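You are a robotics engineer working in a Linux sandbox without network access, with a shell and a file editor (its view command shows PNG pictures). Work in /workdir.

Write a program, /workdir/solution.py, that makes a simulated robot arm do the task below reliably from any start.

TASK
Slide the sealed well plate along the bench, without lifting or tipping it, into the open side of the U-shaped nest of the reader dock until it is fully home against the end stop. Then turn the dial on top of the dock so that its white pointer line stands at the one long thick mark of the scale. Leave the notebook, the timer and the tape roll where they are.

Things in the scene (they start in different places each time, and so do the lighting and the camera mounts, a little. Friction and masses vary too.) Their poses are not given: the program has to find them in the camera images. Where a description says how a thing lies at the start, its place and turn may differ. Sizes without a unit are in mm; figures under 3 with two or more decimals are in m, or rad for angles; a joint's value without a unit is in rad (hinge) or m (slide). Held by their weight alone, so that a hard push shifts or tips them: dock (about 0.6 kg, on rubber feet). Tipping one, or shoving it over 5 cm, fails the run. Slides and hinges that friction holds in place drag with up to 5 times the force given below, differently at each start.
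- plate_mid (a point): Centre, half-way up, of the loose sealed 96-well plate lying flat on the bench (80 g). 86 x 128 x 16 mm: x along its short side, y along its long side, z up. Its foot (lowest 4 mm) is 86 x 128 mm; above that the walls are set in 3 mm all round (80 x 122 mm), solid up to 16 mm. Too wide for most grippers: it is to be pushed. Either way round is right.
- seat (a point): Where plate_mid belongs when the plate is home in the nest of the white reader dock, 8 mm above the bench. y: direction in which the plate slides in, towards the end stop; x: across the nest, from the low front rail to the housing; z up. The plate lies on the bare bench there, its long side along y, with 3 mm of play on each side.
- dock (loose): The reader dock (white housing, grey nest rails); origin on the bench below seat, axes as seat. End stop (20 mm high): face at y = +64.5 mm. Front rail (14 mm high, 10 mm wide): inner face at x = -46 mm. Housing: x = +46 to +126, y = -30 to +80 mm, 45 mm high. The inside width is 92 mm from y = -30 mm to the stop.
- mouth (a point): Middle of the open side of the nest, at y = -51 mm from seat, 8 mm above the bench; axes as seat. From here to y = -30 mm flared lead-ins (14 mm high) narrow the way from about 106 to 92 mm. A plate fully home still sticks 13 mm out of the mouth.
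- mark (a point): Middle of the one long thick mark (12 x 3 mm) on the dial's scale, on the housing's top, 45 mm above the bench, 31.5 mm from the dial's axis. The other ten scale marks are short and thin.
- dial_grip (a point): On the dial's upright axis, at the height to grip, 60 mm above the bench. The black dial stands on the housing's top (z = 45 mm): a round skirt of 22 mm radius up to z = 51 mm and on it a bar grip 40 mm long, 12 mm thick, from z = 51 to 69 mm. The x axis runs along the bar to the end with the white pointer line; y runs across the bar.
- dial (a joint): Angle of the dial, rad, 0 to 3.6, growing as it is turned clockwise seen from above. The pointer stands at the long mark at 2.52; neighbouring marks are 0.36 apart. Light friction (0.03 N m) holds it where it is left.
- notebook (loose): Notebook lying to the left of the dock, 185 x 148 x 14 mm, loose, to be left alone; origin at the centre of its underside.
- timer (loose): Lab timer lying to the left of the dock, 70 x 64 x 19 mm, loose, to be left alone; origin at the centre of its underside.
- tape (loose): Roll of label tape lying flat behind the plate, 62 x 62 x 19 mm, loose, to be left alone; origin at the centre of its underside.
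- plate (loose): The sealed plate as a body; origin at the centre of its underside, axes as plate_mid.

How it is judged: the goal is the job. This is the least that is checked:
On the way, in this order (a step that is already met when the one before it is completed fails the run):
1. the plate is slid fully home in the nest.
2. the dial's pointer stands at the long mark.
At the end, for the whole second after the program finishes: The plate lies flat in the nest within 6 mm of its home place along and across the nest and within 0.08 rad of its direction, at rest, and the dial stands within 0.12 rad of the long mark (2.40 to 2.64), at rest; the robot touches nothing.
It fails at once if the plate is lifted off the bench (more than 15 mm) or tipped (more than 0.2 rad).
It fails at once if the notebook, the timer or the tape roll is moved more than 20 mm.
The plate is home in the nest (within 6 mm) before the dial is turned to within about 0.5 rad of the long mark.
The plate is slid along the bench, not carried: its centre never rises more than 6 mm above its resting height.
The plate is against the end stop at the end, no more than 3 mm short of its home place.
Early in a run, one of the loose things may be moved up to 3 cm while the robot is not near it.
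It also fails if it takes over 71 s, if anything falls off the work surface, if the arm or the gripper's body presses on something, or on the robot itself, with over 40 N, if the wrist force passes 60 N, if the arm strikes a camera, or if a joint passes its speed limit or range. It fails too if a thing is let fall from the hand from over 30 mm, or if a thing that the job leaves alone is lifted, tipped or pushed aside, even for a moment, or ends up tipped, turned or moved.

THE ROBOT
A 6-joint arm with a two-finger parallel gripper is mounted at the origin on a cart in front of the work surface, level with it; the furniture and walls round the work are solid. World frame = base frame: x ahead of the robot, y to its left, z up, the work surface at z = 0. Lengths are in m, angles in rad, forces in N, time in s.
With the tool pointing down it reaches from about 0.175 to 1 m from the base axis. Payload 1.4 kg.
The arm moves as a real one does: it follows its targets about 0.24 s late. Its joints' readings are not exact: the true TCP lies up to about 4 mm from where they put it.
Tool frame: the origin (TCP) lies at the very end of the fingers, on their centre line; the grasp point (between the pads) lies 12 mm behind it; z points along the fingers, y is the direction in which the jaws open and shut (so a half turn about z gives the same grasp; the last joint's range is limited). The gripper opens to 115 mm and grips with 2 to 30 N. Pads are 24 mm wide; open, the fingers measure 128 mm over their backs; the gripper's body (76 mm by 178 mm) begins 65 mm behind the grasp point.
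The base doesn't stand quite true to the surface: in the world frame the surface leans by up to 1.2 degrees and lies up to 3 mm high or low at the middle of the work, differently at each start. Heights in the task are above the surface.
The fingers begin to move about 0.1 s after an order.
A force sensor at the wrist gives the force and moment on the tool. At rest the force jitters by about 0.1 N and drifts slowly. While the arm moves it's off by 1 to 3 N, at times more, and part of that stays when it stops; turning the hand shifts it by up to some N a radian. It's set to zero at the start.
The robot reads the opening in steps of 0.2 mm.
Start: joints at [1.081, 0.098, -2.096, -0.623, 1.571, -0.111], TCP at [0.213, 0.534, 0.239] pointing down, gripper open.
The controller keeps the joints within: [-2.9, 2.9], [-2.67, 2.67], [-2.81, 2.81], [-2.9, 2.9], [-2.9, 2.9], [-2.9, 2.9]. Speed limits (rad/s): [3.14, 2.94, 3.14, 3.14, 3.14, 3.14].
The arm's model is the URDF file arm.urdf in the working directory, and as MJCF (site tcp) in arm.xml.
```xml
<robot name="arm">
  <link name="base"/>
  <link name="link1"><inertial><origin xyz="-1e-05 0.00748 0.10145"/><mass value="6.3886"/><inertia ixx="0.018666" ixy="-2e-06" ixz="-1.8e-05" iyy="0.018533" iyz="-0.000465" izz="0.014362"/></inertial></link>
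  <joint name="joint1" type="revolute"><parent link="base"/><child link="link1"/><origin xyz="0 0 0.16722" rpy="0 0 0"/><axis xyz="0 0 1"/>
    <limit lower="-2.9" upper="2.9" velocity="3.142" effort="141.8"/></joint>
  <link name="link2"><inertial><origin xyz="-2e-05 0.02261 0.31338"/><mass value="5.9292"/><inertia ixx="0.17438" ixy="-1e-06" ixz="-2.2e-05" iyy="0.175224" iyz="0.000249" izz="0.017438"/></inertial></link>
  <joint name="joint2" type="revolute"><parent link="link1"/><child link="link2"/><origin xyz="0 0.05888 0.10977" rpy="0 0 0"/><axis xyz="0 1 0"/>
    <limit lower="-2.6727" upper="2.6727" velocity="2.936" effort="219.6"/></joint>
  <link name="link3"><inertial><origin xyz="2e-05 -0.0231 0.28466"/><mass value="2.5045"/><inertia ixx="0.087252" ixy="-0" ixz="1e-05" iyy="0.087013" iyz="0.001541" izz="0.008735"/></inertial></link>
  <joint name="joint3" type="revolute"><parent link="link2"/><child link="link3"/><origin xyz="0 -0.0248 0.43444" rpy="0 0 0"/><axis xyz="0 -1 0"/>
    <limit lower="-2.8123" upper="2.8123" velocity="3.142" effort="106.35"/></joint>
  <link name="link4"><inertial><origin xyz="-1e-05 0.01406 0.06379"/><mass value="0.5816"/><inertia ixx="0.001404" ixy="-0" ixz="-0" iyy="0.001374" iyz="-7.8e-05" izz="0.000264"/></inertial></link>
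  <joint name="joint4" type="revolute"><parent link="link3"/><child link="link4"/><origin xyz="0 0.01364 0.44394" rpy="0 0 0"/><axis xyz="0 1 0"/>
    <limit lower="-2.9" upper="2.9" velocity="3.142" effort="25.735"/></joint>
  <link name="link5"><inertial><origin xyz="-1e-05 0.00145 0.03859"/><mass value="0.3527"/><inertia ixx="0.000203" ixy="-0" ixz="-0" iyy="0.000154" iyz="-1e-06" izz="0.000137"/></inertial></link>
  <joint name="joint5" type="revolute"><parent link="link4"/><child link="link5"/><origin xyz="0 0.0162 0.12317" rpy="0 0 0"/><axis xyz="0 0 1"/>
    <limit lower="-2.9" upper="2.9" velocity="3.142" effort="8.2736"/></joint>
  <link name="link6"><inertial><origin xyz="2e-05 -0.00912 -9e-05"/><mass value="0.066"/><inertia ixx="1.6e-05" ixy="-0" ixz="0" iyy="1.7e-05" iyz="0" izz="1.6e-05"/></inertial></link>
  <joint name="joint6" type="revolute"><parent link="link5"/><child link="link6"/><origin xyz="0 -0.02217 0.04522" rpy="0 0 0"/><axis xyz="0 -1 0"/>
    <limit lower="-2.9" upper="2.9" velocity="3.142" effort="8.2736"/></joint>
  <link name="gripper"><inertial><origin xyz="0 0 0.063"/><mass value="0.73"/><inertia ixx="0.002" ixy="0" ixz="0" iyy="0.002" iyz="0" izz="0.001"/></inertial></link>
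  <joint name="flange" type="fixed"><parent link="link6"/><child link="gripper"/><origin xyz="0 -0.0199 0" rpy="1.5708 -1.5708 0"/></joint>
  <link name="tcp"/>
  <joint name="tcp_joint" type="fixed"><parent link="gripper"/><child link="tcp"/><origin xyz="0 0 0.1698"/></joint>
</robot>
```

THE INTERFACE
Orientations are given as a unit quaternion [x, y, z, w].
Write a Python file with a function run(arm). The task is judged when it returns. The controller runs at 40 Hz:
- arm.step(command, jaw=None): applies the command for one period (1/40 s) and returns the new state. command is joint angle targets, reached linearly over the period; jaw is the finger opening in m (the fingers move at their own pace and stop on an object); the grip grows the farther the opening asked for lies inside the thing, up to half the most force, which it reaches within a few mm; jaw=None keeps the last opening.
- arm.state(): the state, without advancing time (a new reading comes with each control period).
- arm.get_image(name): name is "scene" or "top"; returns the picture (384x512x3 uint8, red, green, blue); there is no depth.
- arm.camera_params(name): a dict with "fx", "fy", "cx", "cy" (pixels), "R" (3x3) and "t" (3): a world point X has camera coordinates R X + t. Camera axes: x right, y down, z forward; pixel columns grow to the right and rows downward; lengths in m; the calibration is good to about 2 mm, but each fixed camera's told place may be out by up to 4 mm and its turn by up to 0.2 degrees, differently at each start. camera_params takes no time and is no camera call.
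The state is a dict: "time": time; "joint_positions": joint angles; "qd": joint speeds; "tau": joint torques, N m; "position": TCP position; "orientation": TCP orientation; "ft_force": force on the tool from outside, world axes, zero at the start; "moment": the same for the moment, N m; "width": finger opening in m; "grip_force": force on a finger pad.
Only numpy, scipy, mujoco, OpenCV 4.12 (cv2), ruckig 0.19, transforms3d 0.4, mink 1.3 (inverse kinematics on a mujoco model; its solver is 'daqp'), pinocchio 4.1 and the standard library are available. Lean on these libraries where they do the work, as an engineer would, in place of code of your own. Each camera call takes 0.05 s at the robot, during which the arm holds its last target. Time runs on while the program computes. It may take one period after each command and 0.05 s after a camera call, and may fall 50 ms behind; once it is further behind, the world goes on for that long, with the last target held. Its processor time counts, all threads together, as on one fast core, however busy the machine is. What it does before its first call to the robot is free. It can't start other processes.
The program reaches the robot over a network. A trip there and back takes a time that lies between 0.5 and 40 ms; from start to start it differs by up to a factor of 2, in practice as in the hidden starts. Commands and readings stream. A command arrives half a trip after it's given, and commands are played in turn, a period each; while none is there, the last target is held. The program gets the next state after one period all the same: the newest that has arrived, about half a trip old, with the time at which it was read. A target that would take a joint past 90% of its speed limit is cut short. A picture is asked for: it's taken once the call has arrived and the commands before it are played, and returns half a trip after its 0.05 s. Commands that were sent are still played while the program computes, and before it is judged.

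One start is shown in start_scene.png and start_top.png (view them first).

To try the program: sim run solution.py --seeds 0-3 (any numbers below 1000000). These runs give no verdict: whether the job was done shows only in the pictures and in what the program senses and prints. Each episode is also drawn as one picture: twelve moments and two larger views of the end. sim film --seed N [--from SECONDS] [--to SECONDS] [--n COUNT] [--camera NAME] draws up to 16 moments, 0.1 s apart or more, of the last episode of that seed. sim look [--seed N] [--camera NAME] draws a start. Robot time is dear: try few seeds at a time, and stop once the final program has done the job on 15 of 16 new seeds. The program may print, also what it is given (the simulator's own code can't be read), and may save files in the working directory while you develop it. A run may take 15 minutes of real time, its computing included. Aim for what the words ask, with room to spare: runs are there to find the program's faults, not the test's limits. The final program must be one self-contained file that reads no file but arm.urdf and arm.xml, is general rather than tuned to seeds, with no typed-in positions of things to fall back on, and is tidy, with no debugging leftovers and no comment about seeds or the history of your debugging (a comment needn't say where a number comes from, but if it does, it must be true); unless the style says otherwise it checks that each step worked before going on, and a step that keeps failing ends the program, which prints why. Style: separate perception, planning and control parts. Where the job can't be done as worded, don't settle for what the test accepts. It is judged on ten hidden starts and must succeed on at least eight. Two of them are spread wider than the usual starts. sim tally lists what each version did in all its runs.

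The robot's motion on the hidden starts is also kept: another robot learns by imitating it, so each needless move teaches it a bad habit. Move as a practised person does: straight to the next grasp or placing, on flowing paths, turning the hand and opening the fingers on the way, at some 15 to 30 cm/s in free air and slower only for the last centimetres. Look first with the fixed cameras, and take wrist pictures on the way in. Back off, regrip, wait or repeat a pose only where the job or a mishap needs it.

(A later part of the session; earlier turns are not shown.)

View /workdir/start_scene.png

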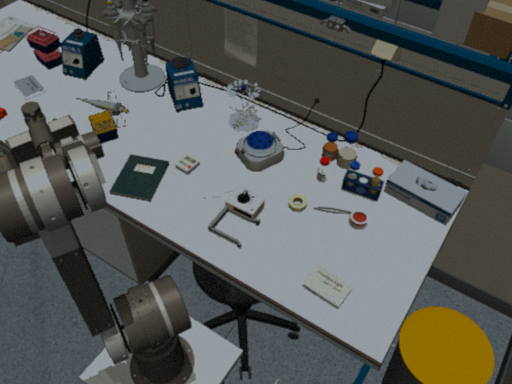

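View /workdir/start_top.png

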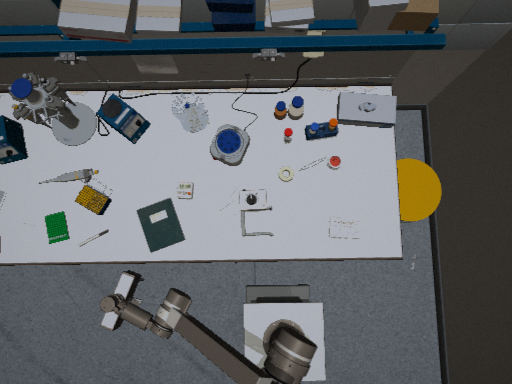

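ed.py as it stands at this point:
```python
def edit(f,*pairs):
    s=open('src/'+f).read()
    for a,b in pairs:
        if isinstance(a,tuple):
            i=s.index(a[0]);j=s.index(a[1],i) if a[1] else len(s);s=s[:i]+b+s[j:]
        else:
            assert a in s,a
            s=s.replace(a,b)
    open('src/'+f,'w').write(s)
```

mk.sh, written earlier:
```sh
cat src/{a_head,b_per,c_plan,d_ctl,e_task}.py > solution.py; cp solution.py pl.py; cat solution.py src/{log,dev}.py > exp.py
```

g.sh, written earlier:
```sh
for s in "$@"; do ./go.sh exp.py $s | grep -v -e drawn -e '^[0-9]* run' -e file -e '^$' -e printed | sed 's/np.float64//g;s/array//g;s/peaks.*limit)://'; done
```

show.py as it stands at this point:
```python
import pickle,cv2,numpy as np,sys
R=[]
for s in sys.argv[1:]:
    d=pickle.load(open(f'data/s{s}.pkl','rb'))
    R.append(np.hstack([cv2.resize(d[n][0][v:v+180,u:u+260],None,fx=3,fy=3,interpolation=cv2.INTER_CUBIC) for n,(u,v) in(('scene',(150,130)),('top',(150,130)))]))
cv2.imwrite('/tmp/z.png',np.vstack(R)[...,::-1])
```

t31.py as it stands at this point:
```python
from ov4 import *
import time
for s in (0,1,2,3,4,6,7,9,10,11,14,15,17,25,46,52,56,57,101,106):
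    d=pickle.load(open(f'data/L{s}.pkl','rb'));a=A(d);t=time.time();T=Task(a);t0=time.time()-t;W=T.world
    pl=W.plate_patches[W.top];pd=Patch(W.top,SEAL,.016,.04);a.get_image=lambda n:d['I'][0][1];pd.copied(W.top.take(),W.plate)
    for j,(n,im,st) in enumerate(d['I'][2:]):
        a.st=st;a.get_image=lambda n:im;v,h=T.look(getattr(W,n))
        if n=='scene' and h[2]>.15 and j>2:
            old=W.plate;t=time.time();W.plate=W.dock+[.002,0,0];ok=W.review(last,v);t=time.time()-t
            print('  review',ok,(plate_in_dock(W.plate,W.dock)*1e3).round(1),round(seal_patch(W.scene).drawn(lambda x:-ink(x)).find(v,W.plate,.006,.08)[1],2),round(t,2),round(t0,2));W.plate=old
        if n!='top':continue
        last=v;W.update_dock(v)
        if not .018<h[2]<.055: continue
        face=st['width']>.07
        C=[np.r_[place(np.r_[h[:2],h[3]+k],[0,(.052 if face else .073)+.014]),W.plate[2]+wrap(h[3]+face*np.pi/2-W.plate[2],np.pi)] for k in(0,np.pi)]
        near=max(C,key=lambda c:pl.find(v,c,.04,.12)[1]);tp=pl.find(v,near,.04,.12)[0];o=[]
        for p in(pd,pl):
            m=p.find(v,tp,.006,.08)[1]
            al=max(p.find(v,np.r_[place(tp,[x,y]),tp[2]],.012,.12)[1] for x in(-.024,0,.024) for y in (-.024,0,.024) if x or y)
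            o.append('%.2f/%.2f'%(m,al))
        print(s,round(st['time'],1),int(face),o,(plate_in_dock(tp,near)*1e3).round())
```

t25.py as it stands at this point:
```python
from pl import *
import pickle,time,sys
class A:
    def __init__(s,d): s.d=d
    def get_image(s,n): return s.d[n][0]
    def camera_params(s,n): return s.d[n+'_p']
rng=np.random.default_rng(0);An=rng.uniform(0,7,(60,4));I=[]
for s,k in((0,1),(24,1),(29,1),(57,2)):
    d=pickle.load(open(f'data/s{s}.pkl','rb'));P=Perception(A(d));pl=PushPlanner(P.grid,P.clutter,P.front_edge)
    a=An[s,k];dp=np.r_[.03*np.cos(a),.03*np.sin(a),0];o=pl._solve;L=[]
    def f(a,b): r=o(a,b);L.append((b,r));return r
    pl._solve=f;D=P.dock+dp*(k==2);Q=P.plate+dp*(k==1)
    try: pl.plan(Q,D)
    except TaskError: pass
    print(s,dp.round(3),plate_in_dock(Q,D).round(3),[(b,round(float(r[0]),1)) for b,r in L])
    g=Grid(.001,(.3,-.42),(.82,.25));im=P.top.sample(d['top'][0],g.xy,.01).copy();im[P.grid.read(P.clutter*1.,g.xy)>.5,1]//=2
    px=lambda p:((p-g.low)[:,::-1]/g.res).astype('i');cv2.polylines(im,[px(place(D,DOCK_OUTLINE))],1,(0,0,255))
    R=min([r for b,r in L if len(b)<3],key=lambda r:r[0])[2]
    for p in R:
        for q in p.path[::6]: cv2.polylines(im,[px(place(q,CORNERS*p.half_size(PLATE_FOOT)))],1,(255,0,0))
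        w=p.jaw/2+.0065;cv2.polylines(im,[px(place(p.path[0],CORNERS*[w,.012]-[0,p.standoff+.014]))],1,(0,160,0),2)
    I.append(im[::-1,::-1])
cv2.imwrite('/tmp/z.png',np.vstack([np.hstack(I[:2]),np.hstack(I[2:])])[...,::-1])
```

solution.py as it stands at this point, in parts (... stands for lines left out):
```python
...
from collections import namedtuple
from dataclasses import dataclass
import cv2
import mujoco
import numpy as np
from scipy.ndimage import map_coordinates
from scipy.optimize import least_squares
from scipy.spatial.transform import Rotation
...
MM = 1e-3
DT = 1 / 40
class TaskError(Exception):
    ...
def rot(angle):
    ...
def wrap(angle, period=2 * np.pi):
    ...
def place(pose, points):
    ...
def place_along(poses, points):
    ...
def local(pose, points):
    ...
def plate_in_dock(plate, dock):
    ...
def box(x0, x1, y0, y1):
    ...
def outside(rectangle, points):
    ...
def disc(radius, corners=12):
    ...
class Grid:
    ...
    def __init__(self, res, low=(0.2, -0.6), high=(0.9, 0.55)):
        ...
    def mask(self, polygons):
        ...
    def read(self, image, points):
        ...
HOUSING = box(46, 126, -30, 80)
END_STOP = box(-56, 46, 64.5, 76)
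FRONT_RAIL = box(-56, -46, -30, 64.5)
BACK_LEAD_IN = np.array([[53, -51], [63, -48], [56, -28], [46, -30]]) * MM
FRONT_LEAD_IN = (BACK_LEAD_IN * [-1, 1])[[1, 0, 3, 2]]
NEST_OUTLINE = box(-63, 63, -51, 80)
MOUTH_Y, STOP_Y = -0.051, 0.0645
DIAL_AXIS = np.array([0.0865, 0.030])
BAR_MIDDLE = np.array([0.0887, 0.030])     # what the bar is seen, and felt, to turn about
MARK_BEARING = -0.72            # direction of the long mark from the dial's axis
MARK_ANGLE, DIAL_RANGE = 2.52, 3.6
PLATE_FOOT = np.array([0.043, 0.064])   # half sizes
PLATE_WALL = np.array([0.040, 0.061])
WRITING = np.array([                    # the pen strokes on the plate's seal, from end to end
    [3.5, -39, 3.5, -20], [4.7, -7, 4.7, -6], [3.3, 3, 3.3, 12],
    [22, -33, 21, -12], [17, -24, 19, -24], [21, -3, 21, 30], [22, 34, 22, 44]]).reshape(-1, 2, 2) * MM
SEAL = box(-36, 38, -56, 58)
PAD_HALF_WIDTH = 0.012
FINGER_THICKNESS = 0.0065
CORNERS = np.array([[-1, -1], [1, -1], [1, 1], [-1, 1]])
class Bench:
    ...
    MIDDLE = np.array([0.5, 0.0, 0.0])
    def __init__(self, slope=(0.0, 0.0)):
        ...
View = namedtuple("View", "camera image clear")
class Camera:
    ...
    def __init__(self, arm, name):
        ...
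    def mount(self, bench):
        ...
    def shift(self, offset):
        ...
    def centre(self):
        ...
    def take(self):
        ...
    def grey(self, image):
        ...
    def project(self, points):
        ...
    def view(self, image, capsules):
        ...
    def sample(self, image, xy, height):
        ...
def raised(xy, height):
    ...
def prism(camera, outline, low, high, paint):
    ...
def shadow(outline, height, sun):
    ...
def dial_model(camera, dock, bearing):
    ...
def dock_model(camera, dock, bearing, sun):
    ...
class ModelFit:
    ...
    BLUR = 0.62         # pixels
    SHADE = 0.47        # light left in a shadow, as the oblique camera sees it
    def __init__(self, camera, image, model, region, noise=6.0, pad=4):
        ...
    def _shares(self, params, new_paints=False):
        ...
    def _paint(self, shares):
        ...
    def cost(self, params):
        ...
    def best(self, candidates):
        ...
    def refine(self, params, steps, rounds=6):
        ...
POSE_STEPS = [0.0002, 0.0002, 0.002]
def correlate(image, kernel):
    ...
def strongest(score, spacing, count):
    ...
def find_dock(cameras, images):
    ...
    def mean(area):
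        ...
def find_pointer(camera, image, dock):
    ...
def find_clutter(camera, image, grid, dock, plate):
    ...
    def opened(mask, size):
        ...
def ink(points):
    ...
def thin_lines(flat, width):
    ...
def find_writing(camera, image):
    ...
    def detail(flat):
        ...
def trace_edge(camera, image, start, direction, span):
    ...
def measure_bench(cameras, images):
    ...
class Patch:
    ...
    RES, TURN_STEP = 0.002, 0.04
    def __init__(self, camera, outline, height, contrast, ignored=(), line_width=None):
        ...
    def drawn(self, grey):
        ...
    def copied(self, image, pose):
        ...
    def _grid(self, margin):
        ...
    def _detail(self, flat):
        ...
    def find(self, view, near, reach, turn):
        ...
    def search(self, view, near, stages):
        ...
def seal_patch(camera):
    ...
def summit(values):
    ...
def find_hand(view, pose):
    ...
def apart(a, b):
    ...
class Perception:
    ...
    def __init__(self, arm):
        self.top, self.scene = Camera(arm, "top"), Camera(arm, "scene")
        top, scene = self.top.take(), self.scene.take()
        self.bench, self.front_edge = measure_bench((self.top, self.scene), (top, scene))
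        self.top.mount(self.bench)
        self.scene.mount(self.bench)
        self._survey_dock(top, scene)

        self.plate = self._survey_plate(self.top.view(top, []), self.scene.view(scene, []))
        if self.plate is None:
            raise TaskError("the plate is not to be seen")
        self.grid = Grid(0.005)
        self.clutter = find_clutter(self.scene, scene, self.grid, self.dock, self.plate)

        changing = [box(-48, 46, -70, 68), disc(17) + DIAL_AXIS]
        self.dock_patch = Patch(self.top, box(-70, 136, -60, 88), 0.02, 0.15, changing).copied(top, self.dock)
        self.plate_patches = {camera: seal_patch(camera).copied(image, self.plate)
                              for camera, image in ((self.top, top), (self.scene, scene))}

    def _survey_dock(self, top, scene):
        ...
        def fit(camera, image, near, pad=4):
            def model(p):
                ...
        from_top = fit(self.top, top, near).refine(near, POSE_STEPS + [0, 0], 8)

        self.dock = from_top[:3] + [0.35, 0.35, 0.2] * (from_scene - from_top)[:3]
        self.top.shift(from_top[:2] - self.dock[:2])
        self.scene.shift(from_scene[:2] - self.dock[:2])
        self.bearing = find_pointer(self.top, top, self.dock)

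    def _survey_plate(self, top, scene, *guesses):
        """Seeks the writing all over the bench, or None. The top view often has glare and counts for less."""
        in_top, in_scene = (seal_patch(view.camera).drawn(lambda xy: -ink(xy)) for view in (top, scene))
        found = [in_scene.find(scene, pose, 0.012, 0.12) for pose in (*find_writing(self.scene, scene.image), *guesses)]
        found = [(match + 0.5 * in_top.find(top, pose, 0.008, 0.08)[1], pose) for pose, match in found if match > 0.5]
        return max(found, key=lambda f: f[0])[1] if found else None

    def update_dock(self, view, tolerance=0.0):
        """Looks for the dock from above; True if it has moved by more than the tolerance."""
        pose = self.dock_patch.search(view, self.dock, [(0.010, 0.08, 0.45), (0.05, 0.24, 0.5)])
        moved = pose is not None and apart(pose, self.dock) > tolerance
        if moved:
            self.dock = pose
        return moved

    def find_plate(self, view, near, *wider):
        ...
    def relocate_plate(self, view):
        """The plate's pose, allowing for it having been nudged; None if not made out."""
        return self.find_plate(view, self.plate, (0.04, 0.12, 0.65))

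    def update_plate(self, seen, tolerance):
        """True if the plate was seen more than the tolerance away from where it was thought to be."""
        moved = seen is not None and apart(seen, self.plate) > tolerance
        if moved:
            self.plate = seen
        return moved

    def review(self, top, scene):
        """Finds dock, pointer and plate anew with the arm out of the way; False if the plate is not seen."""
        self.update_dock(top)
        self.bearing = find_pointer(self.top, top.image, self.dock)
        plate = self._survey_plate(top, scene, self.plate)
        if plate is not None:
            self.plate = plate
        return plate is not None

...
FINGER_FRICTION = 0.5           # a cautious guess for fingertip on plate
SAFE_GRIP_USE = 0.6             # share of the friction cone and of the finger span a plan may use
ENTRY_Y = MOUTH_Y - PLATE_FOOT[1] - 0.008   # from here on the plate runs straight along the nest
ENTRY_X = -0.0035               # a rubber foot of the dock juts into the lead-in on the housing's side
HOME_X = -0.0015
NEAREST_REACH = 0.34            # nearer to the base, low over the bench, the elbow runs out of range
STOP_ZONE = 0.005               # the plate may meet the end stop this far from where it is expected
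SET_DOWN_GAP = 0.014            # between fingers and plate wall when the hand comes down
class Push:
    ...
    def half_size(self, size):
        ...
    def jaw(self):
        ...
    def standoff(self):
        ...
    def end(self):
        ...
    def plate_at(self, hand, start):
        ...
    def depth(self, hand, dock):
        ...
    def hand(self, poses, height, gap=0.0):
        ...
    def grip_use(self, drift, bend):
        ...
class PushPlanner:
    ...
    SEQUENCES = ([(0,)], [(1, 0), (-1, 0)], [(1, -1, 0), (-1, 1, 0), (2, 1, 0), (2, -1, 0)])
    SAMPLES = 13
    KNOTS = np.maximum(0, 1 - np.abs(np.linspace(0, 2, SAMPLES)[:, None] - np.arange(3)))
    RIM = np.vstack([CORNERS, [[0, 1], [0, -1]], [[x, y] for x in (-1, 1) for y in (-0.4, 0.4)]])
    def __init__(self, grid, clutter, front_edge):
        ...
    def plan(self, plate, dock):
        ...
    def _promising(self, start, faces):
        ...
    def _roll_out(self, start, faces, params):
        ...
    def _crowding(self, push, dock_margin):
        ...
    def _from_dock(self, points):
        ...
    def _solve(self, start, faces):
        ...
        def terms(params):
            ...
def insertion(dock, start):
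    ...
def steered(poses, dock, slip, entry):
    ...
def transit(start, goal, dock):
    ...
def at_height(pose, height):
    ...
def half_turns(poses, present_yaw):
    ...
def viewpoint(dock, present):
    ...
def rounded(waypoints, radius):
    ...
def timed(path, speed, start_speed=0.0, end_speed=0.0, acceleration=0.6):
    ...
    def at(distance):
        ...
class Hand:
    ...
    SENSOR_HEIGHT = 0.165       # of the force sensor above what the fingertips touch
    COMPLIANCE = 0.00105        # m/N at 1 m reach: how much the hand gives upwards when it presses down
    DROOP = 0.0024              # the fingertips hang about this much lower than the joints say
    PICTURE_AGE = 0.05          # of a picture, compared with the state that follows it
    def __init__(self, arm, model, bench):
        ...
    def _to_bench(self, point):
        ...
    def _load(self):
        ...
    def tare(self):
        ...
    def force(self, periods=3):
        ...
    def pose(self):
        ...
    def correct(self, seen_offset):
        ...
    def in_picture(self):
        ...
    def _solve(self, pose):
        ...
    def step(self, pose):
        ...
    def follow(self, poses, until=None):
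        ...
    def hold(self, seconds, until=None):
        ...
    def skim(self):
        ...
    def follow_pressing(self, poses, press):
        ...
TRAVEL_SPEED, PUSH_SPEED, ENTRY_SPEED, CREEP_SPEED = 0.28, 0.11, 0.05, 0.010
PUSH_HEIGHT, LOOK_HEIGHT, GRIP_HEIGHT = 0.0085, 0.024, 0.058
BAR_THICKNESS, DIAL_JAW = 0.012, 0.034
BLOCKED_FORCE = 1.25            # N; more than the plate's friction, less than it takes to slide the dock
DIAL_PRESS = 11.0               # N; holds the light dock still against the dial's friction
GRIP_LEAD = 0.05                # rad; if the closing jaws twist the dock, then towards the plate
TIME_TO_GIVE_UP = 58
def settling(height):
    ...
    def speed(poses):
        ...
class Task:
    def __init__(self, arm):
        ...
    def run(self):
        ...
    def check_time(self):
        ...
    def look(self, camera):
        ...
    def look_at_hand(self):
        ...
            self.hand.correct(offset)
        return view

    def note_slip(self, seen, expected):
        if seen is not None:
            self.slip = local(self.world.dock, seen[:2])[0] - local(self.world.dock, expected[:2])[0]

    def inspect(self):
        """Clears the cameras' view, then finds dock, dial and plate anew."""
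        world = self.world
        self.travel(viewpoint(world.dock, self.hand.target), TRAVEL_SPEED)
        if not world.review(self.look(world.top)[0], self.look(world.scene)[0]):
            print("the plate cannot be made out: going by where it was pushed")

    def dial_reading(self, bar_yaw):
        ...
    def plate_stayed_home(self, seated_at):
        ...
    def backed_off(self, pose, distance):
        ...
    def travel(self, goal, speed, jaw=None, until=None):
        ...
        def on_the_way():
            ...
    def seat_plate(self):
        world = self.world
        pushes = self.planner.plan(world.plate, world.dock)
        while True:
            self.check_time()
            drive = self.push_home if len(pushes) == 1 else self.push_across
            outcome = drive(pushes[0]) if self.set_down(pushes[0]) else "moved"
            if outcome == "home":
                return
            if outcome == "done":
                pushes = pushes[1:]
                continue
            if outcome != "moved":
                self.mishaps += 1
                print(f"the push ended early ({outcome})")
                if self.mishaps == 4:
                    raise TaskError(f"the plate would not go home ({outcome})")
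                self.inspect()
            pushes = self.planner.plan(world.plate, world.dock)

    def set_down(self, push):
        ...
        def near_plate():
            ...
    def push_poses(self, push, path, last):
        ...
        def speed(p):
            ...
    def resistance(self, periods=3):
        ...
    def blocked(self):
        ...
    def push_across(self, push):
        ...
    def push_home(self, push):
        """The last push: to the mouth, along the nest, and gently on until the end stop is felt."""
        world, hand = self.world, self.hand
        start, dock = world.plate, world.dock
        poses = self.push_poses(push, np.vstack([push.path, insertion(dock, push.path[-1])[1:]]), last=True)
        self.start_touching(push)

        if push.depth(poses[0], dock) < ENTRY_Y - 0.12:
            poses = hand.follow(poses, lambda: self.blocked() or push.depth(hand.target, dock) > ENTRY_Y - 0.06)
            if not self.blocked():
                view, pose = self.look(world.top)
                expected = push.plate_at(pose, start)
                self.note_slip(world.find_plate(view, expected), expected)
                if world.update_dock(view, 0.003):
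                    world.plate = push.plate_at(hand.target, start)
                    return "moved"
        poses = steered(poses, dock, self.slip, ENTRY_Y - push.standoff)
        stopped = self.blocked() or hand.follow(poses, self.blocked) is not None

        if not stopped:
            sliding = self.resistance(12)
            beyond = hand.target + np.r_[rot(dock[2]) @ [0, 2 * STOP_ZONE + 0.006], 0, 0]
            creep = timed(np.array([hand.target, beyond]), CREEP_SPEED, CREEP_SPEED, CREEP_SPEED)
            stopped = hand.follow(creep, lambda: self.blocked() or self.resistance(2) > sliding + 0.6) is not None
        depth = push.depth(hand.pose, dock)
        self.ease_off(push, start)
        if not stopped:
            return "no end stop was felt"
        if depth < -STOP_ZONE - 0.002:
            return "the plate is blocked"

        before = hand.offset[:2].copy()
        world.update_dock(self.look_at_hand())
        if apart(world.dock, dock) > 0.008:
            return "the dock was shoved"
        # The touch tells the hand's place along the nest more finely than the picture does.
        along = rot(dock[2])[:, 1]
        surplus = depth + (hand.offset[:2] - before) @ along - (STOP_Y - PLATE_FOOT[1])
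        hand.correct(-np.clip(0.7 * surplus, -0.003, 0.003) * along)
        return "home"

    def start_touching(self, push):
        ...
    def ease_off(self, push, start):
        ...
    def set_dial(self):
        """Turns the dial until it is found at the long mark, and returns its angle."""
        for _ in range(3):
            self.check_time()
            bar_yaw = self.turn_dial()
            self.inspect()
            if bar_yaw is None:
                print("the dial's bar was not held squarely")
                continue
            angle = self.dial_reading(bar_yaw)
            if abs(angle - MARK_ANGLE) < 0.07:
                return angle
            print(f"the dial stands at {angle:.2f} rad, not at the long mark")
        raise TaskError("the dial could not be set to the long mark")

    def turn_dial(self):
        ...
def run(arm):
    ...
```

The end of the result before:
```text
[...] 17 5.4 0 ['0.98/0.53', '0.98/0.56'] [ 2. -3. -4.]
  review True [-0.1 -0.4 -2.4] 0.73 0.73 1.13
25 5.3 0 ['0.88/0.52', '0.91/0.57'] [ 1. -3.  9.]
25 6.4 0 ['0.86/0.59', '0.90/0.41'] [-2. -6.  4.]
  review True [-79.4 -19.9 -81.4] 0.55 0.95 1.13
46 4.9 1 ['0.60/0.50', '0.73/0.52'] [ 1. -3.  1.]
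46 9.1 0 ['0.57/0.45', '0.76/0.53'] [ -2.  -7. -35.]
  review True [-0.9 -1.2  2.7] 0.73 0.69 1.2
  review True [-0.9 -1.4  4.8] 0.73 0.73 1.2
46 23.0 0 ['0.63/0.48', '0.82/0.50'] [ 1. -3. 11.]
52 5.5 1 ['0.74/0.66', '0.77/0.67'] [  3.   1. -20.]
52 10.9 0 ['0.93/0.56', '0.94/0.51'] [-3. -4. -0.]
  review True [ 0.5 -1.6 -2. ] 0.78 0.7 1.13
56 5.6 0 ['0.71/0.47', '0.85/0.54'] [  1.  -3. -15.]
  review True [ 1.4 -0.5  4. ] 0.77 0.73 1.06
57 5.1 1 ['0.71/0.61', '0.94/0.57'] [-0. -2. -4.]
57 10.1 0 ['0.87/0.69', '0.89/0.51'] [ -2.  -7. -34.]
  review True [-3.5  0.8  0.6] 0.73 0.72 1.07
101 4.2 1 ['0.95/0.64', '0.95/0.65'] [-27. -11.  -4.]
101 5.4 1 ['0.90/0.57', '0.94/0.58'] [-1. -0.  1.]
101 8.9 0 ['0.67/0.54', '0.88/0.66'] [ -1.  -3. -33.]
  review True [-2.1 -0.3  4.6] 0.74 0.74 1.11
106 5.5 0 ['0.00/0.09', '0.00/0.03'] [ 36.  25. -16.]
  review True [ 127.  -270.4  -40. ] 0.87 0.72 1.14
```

```bash
cd /workdir && cat > e1.py <<'E'
from ed import edit
edit('b_per.py',
("self.scene.view(scene, []))\n","self.scene.view(scene, []), 0.5)\n"),
(("    def _survey_plate","    def update_dock"),'''    def _survey_plate(self, top, scene, least):
        """Seeks the writing all over the bench, or None. The top view often has glare and counts for less."""
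        in_top, in_scene = (seal_patch(view.camera).drawn(lambda xy: -ink(xy)) for view in (top, scene))
        found = [in_scene.find(scene, pose, 0.012, 0.12) for pose in find_writing(self.scene, scene.image)]
        found = [(match + 0.5 * in_top.find(top, pose, 0.008, 0.08)[1], pose) for pose, match in found if match > least]
        return max(found, key=lambda f: f[0])[1] if found else None

'''),
("(0.04, 0.12, 0.65)","(0.04, 0.12, 0.69)"),
(("    def review(",None),'''    def review(self, top, scene, astray):
        """Finds dock, pointer and plate anew with the arm out of the way; False if the plate is not seen."""
        self.update_dock(top)
        self.bearing = find_pointer(self.top, top.image, self.dock)
        plate = self._survey_plate(top, scene, 0.62) if astray else None
        for view in (scene, top):
            if plate is None:
                plate = self.find_plate(view, self.plate)
        if plate is not None:
            self.plate = plate
        return plate is not None
'''))
edit('e_task.py',('''    def inspect(self):
        """Clears the cameras' view, then finds dock, dial and plate anew."""''','''    def inspect(self, astray=False):
        """Clears the cameras' view, then finds dock, dial and plate anew; astray if the plate may be anywhere."""'''),
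("self.look(world.scene)[0]):\n            print","self.look(world.scene)[0], astray):\n            print"),
("                self.inspect()\n            pushes","                self.inspect(astray=True)\n            pushes"))
E
python e1.py; bash mk.sh; python -m pyflakes solution.py; awk 'length>120' solution.py; sed -i 's/ok=W.review(last,v)/ok=W.review(last,v,False)/' t31.py; OMP_NUM_THREADS=1 python t31.py | grep review; cat > t32.py <<'E'
from pl import *
import pickle,time
from multiprocessing import Pool
ref=pickle.load(open('ref2.pkl','rb'))
class A:
    def __init__(s,d): s.d=d
    def get_image(s,n): return s.d[n][0]
    def camera_params(s,n): return s.d[n+'_p']
def job(s):
    d=pickle.load(open(f'data/s{s}.pkl','rb'));P=Perception(A(d));pl=PushPlanner(P.grid,P.clutter,P.front_edge);o=pl._solve;L=[]
    def f(a,b): r=o(a,b);L.append((b,round(float(r[0]),1)));return r
    pl._solve=f
    try:R=[p.face for p in pl.plan(P.plate,P.dock)]
    except TaskError:R=[9]*9
    return s,apart(P.plate,ref[s]['plate']),R,L,plate_in_dock(P.plate,P.dock),P.bearing,P.front_edge,P.dock
R=Pool(4).map(job,list(ref))
for r in R:
    if r[1]>.002 or len(r[2])>2 or not .29<r[6]<.35: print(r)
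X=np.array([[*r[4],r[5],*r[7]] for r in R]);print(X.min(0),X.max(0),np.bincount([len(r[2]) for r in R]))
E
OMP_NUM_THREADS=1 python t32.py
```

```text
  review True [1.1 0.6 6.6] 0.75 0.11 1.12
  review True [ 1.5 -0.6  3.8] 0.74 0.11 1.15
  review True [0.2 1.6 6.7] 0.71 0.11 1.08
  review True [-3.5 -0.  15.9] 0.7 0.11 1.15
  review True [-0.5 -0.2 -2.4] 0.73 0.11 1.11
  review True [-2.  -0.6  1.5] 0.77 0.11 1.04
  review True [-0.9  0.8  0.7] 0.69 0.11 1.14
  review True [ 1.7 -0.2  0.7] 0.75 0.11 1.2
  review True [ 1.3 -0.2 -1.2] 0.75 0.11 1.2
  review True [ 1.5 -0.2 -5.9] 0.75 0.11 1.2
  review True [ 1.4 -6.   3.6] 0.77 0.11 1.19
  review True [  1.7  -2.6 -14.9] 0.76 0.11 1.19
  review True [  1.2  -1.1 -20. ] 0.77 0.11 1.19
  review True [-0.4  1.3 -8.5] 0.74 0.11 1.15
  review True [-1.  -0.2 -2.7] 0.79 0.11 1.31
  review True [-0.3 -0.9 -7.7] 0.74 0.11 1.12
  review True [-0.2 -0.7 -1.4] 0.73 0.11 1.18
  review True [ 0.3 -0.5  8.9] 0.47 0.36 1.18
  review True [-1.  -1.5  1.1] 0.73 0.11 1.18
  review True [-1.  -1.7  1.1] 0.73 0.11 1.18
  review True [ 0.5 -1.7  0.1] 0.78 0.11 1.17
  review True [ 1.5 -0.1  2.9] 0.76 0.11 1.06
  review True [-3.6  0.5 -6.1] 0.73 0.11 1.13
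  review True [-2.1 -0.3  0.9] 0.74 0.11 1.17
  review False [ 2.  -0.1  0.3] 0.0 0.15 1.15
(60, np.float64(0.16716817428765213), [1, 0], [((0,), 5.1), ((1, 0), 0.0)], array([ 0.13384421, -0.2948652 , -0.03657831]), np.float64(0.5315018342579728), np.float64(0.3217218592048766), array([0.46396152, 0.06130935, 0.01701971]))
(64, np.float64(0.044894484933473845), [-1, 0], [((0,), 14.6), ((-1, 0), 0.0)], array([-0.07354253, -0.22106048, -0.01772307]), np.float64(0.07626456767760699), 0.0, array([ 0.53849643,  0.1970104 , -0.10663532]))
(65, np.float64(0.00036078814577885705), [0], [((0,), 0.0)], array([-0.03547423, -0.3172144 , -0.02149819]), np.float64(-0.18707771912408622), 0.0, array([ 0.5332296 ,  0.1431863 , -0.12034364]))
(119, np.float64(0.0005614027317469468), [1, 0], [((0,), 14.9), ((1, 0), 0.0)], array([ 0.1531612 , -0.18678293,  0.14599454]), np.float64(0.5018647381782392), np.float64(0.22585046490818356), array([ 0.44191829,  0.07725051, -0.15373537]))
(121, np.float64(0.00027663771486390444), [9, 9, 9, 9, 9, 9, 9, 9, 9], [((0,), 7.3), ((1, 0), 7.7), ((1, -1, 0), 7.5), ((-1, 1, 0), 7.4), ((2, 1, 0), 7.5), ((2, -1, 0), 7.4)], array([ 0.09387877, -0.34827902,  0.06715643]), np.float64(0.6747839735577104), np.float64(0.323542062651385), array([ 0.58427908,  0.05153442, -0.17556941]))
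(128, np.float64(0.00024367607202213838), [2, 1, 0], [((0,), 8.7), ((1, 0), 4.7), ((1, -1, 0), 4.7), ((-1, 1, 0), 10.1), ((2, 1, 0), 2.2), ((2, -1, 0), 10.5)], array([ 0.14732859, -0.1779048 ,  0.76296219]), np.float64(0.5090003382702155), np.float64(0.3242668046413214), array([ 0.49058113,  0.11405846, -0.20517675]))
(137, np.float64(0.00014491827847496966), [9, 9, 9, 9, 9, 9, 9, 9, 9], [((0,), 12.7), ((-1, 0), 7.1), ((1, -1, 0), 9.2), ((-1, 1, 0), 7.6), ((2, 1, 0), 11.7), ((2, -1, 0), 7.0)], array([-0.1501511 , -0.16039966,  0.25859361]), np.float64(0.19232014585813015), np.float64(0.32073035887602536), array([ 0.59186606, -0.01145376,  0.13038053]))
(140, np.float64(0.0003089725275772099), [0], [((0,), 0.0)], array([-0.0178186 , -0.21671469, -0.17077073]), np.float64(0.49637782647382794), 0.0, array([ 0.47160667,  0.08912722, -0.13010205]))
[-0.18704462 -0.54076888 -0.82367778 -0.18707772  0.39155317 -0.0152549
 -0.2110436 ] [ 0.2107594  -0.11785936  0.90120612  0.83724342  0.59991433  0.27798638
  0.19521885] [ 0 72 66  1  0  0  0  0  0  2]
```

```bash
cd /workdir && sed -i 's/for s,k in((0,1),(24,1),(29,1),(57,2))/for s,k in((121,0),(137,0),(128,0),(119,0))/;s/(60,4)/(160,4)/;s/DOCK_OUTLINE/NEST_OUTLINE/;s/(.3,-.42),(.82,.25)/(.28,-.48),(.82,.25)/' t25.py; OMP_NUM_THREADS=1 python t25.py
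```

View /tmp/z.png

```text
121 [-0.007 -0.029  0.   ] [ 0.094 -0.348  0.067] [((0,), 7.3), ((1, 0), 7.7), ((1, -1, 0), 7.5), ((-1, 1, 0), 7.4), ((2, 1, 0), 7.5), ((2, -1, 0), 7.4)]
137 [-0.02  -0.022  0.   ] [-0.15  -0.16   0.259] [((0,), 12.7), ((-1, 0), 7.1), ((1, -1, 0), 9.2), ((-1, 1, 0), 7.6), ((2, 1, 0), 11.7), ((2, -1, 0), 7.0)]
128 [ 0.027 -0.013  0.   ] [ 0.147 -0.178  0.763] [((0,), 8.7), ((1, 0), 4.7), ((1, -1, 0), 4.7), ((-1, 1, 0), 10.1), ((2, 1, 0), 2.2), ((2, -1, 0), 10.5)]
119 [ 0.026 -0.015  0.   ] [ 0.153 -0.187  0.146] [((0,), 14.9), ((1, 0), 0.0)]
```

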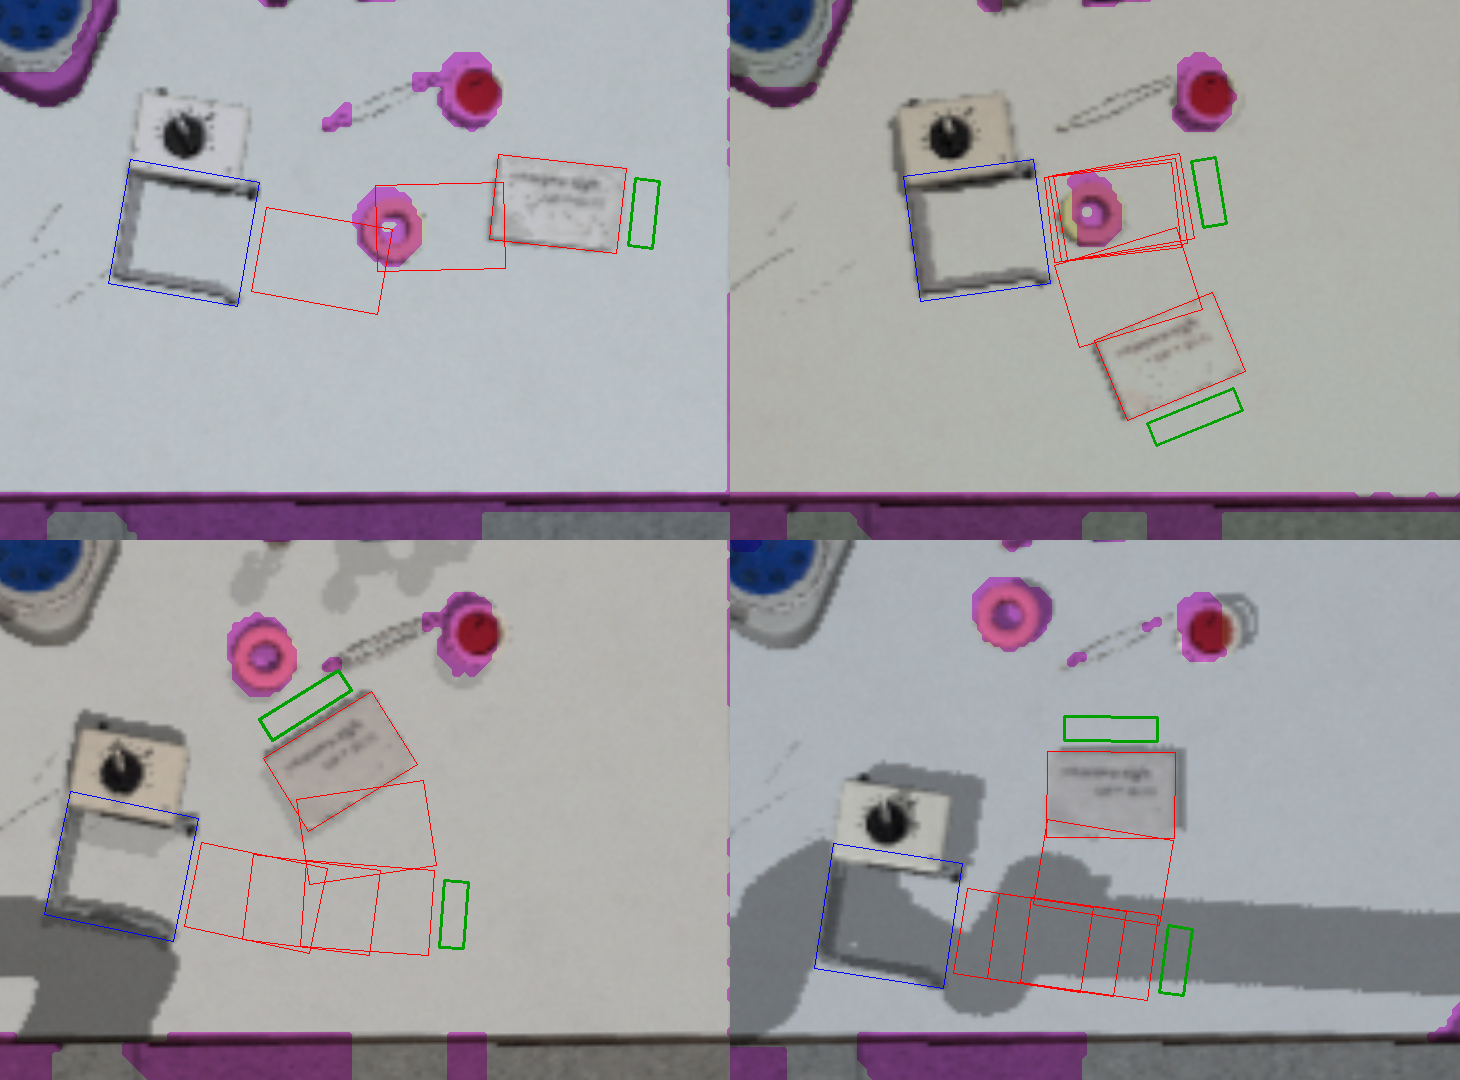

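```bash
cd /workdir && md5sum solution.py; sim run solution.py --seeds 106 | grep -v -e printed -e '^[0-9]* run'; sim run solution.py --seeds 300-303 | grep -v -e printed -e '^[0-9]* run'
```

```text
7745a4c28175d1f22a81d01f713adfb5  solution.py
seed 106: ran (24.83 s, 1.55 s of it while the program computed)
  peaks (forces smoothed over 0.04 s; joint_speed as a share of its limit): {'wrist_N': 12.7, 'joint_speed': 0.45}
    done: plate +7.2 mm along, -0.6 mm across and -0.007 rad from home; dial at 2.51 rad
seed 106 drawn, picture: /workdir/pics/film_198_106.png
seed 300: ran (19.59 s, 1.03 s of it while the program computed)
  peaks (forces smoothed over 0.04 s; joint_speed as a share of its limit): {'wrist_N': 13.65, 'joint_speed': 0.43}
    done: plate -0.4 mm along, +0.3 mm across and +0.000 rad from home; dial at 2.50 rad
seed 301: ran (21.01 s, 1.04 s of it while the program computed)
  peaks (forces smoothed over 0.04 s; joint_speed as a share of its limit): {'wrist_N': 18.86, 'joint_speed': 0.41}
    done: plate +1.0 mm along, -0.5 mm across and +0.026 rad from home; dial at 2.51 rad
seed 302: ran (20.46 s, 1.09 s of it while the program computed)
  peaks (forces smoothed over 0.04 s; joint_speed as a share of its limit): {'wrist_N': 14.58, 'joint_speed': 0.45}
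    done: plate +1.0 mm along, -1.0 mm across and +0.003 rad from home; dial at 2.51 rad
seed 303: ran (20.14 s, 1.1 s of it while the program computed)
  peaks (forces smoothed over 0.04 s; joint_speed as a share of its limit): {'wrist_N': 15.69, 'joint_speed': 0.4}
    done: plate -0.1 mm along, -1.4 mm across and +0.003 rad from home; dial at 2.51 rad
seed 300 drawn, picture: /workdir/pics/film_202_300.png
seed 301 drawn, picture: /workdir/pics/film_202_301.png
seed 302 drawn, picture: /workdir/pics/film_202_302.png
seed 303 drawn, picture: /workdir/pics/film_202_303.png
```

```bash
cd /workdir && bash g.sh 106| grep -v -e '^    0 find' ; python sumup.py 106; python -c "
import cv2,numpy as np
a=[cv2.imread(f'pics/film_202_{s}.png')[675:,:600][160:330,190:400] for s in range(300,304)]
z=cv2.imread('/tmp/z.png');r=cv2.resize(np.hstack(a),(z.shape[1],int(170*z.shape[1]/840)),interpolation=cv2.INTER_CUBIC);cv2.imwrite('/tmp/z.png',np.vstack([z,r]))"
```

View /tmp/z.png

```text
seed 106: ran (23.94 s, 1.31 s of it while the program computed)
   {'wrist_N': 12.96, 'joint_speed': 0.54}
    dock [0.464 0.061 0.017] 0.53
    0 plan ([0.134, -0.295, -0.037], [1, 0])
    3.55 find ('scene', 'plate', 0.012, [0.1, -0.2, -7.6], 0.92)
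    4.86 find_hand [-0.6 -5.7]
    4.86 find ('top', 'plate', 0.012, [3.7, 10.5, 80.0], 0.0)
    4.86 find ('top', 'plate', 0.04, [21.9, 34.7, -90.5], 0.45)
    4.86 find ('scene', 'plate', 0.012, [1.1, -3.9, 6.3], 0.29)
    4.86 find ('scene', 'plate', 0.04, [20.8, -24.5, -98.4], 0.4)
    4.86 find ('top', 'dock', 0.01, [5.8, 1.4, -10.3], 0.16)
    4.86 find ('top', 'dock', 0.05, [5.3, -24.5, 1.3], 0.82)
    4.86 update_dock [555.6  68.5]
    4.86 plan ([0.128, -0.271, -0.038], [1, 0])
    9.72 find_hand [-1.5  2.4]
    9.72 find ('top', 'plate', 0.012, [-1.1, 1.5, -13.8], 0.85)
    9.72 find ('top', 'dock', 0.01, [-0.1, -0.2, 0.7], 0.82)
    9.72 update_dock [555.6  68.5]
    11.38 find ('top', 'plate', 0.012, [-0.6, 3.7, -14.5], 0.81)
    11.38 find ('top', 'dock', 0.01, [-0.1, -0.2, 0.9], 0.82)
    11.38 update_dock [555.6  68.5]
    15.48 ease_off (([-0.6,  4.5, -0.1]), ([-0.0021, -0.0033, -0.0024]))
    15.48 find_hand [-0.6  1.2]
    15.48 find ('top', 'dock', 0.01, [-0.4, 0.4, -1.7], 0.81)
    15.48 update_dock [555.2  68.7]
    22.24 find ('top', 'dock', 0.01, [0.2, 0.2, 1.2], 0.78)
    22.24 find ('top', 'dock', 0.05, [0.2, 0.2, 1.2], 0.78)
    22.24 update_dock [555.5  69.1]
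    22.24 find ('scene', 'plate', 0.012, [-0.1, 3.2, -8.3], 0.79)
    22.24 inspect (([-0.6,  7. , -7.9]), (0.132))
    done: plate +7.0 mm along, -0.6 mm across and -0.008 rad from home; dial at 2.51 rad
106 T 22.2 plate [-2.3  3.2 34.4] dial err 0.003 w 11.9 dock in turn [0.3 0.1 2.3] dial drag [0.2 0.3] at stop [-0.3  0.7 -3.8]
```

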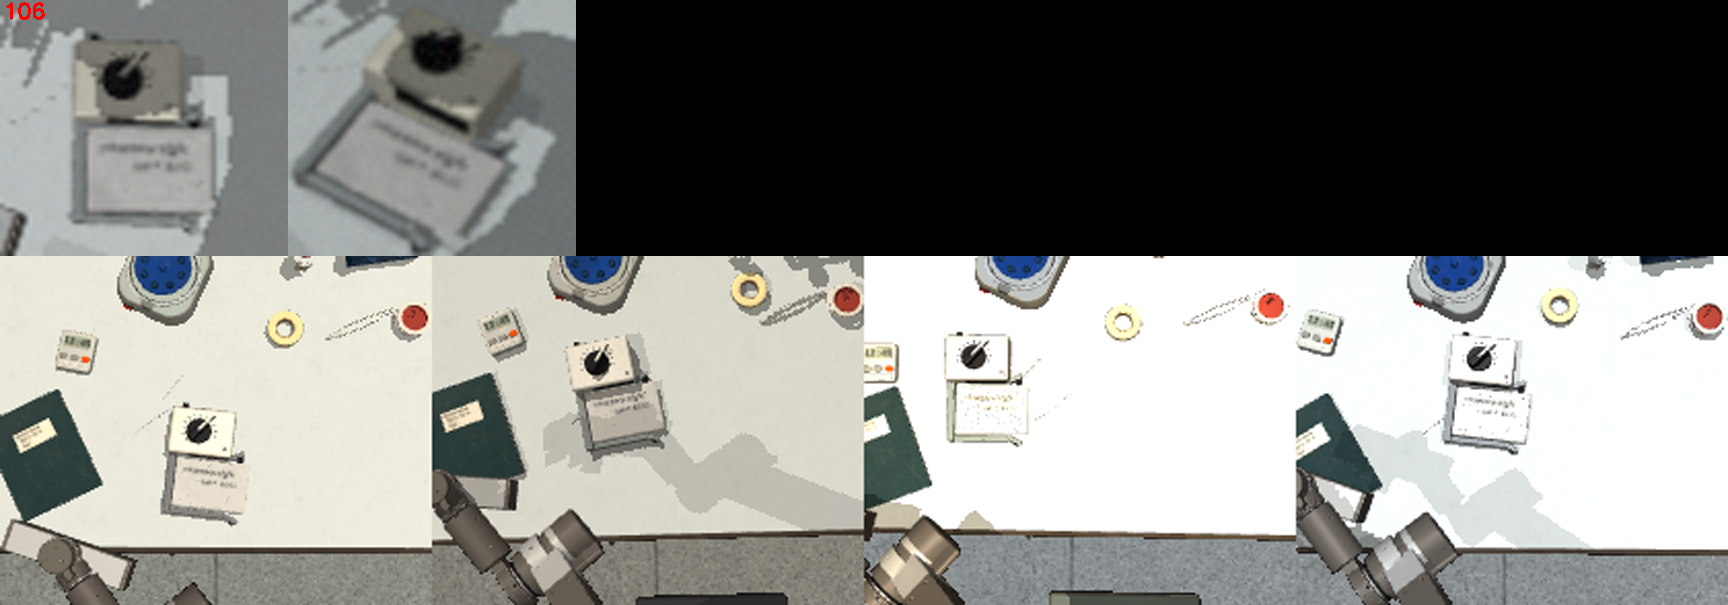

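```bash
cd /workdir && cat > t33.py <<'E'
from pl import *
import pickle
from multiprocessing import Pool
class A:
    def __init__(s,d): s.d=d
    def get_image(s,n): return s.d[n][0]
    def camera_params(s,n): return s.d[n+'_p']
g=Grid(.001,(-.08,-.07),(.14,.1))
def job(s):
    d=pickle.load(open(f'data/s{s}.pkl','rb'));P=Perception(A(d));o=[];I=[]
    for c in(P.top,P.scene):
        im=c.take();m=lambda p:[(raised(place(p,box(47.5,123.5,-28,77.5)),.0445),'housing')]+dial_model(c,p,P.bearing)
        p=ModelFit(c,im,m,dial_model(c,P.dock,P.bearing)[1:],pad=2).refine(P.dock,[.0002,.0002,0],10);o+=list(local(P.dock,p[:2])*1e3)
        x=c.sample(d[c.name][0],place(P.dock,g.xy),.02).copy()
        for b in(END_STOP,FRONT_RAIL): cv2.polylines(x,[np.round((b-g.low)[:,::-1]/g.res).astype('i')],1,(255,0,0))
        I.append(x)
    return o,np.vstack(I)
R=Pool(4).map(job,range(141));X=np.array([r[0] for r in R]);X-=np.median(X,0);print(X.std(0));k=np.argsort(-abs(X).max(1))[:8]
for i in k:print(i,X[i].round(1))
print(X[60]);cv2.imwrite('/tmp/z.png',np.hstack([R[i][1] for i in [60,*k]])[...,::-1])
E
OMP_NUM_THREADS=1 python t33.py
```

View /tmp/z.png

```text
[0.36947155 0.3369389  0.85149721 0.85161104]
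60 [0.  1.3 0.6 4.1]
66 [0.4 0.1 3.8 2.1]
75 [ 0.1  0.1 -2.7  0.1]
95 [ 0.4 -0.3  1.8  2.4]
52 [-0.2 -0.5  1.5 -2.2]
119 [ 1.2 -0.3  1.4 -2.1]
15 [ 0.2  0.1  0.  -1.9]
44 [-1.5  0.2 -0.4  1.9]
[0.04661632 1.28479113 0.55551981 4.07149166]
```

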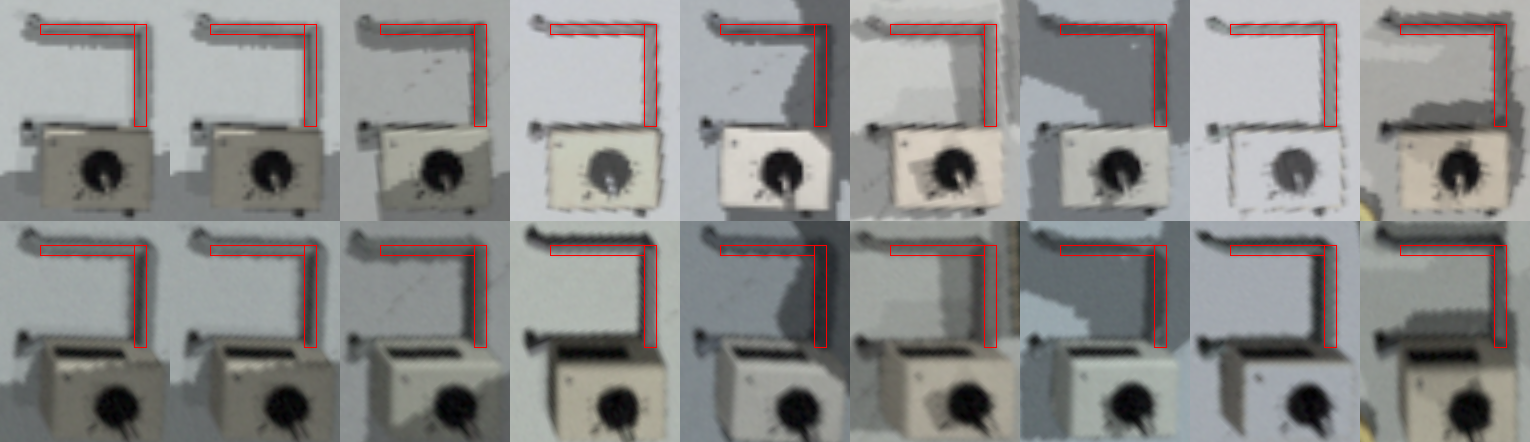

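```bash
cd /workdir && python - <<'E'
from ed import edit
edit('e_task.py',("if depth < -STOP_ZONE - 0.002:","if depth < -2 * STOP_ZONE:"))
E
bash mk.sh; md5sum solution.py; sim run solution.py --seeds 400-403 | tee f1.txt| grep -v -e printed -e '^[0-9]* run' -e drawn; sim run solution.py --seeds 404-407 | tee f2.txt| grep -v -e printed -e '^[0-9]* run' -e drawn
```

```text
38b7bdbb31711023191773b93b471313  solution.py
seed 400: ran (19.96 s, 1.09 s of it while the program computed)
  peaks (forces smoothed over 0.04 s; joint_speed as a share of its limit): {'wrist_N': 18.74, 'joint_speed': 0.47}
    done: plate -3.0 mm along, -0.7 mm across and +0.006 rad from home; dial at 2.50 rad
seed 401: ran (18.83 s, 0.99 s of it while the program computed)
  peaks (forces smoothed over 0.04 s; joint_speed as a share of its limit): {'wrist_N': 13.14, 'joint_speed': 0.43}
    done: plate +0.5 mm along, -2.1 mm across and +0.001 rad from home; dial at 2.51 rad
seed 402: ran (19.7 s, 0.88 s of it while the program computed)
  peaks (forces smoothed over 0.04 s; joint_speed as a share of its limit): {'wrist_N': 14.48, 'joint_speed': 0.41}
    done: plate +0.3 mm along, -0.7 mm across and -0.000 rad from home; dial at 2.51 rad
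seed 403: ran (20.23 s, 1.14 s of it while the program computed)
  peaks (forces smoothed over 0.04 s; joint_speed as a share of its limit): {'wrist_N': 17.55, 'joint_speed': 0.41}
    done: plate +0.5 mm along, +1.5 mm across and -0.008 rad from home; dial at 2.51 rad
seed 404: ran (19.02 s, 1.06 s of it while the program computed)
  peaks (forces smoothed over 0.04 s; joint_speed as a share of its limit): {'wrist_N': 13.27, 'joint_speed': 0.4}
    done: plate +1.1 mm along, -1.2 mm across and -0.008 rad from home; dial at 2.51 rad
seed 405: ran (22.89 s, 1.37 s of it while the program computed)
  peaks (forces smoothed over 0.04 s; joint_speed as a share of its limit): {'wrist_N': 14.31, 'joint_speed': 0.47}
    done: plate +0.1 mm along, -1.2 mm across and +0.002 rad from home; dial at 2.50 rad
seed 406: ran (22.87 s, 1.33 s of it while the program computed)
  peaks (forces smoothed over 0.04 s; joint_speed as a share of its limit): {'wrist_N': 13.47, 'joint_speed': 0.54}
    done: plate +1.2 mm along, -2.7 mm across and -0.002 rad from home; dial at 2.51 rad
seed 407: ran (22.84 s, 1.23 s of it while the program computed)
  peaks (forces smoothed over 0.04 s; joint_speed as a share of its limit): {'wrist_N': 15.05, 'joint_speed': 0.45}
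    done: plate +0.5 mm along, -0.7 mm across and -0.004 rad from home; dial at 2.51 rad
```

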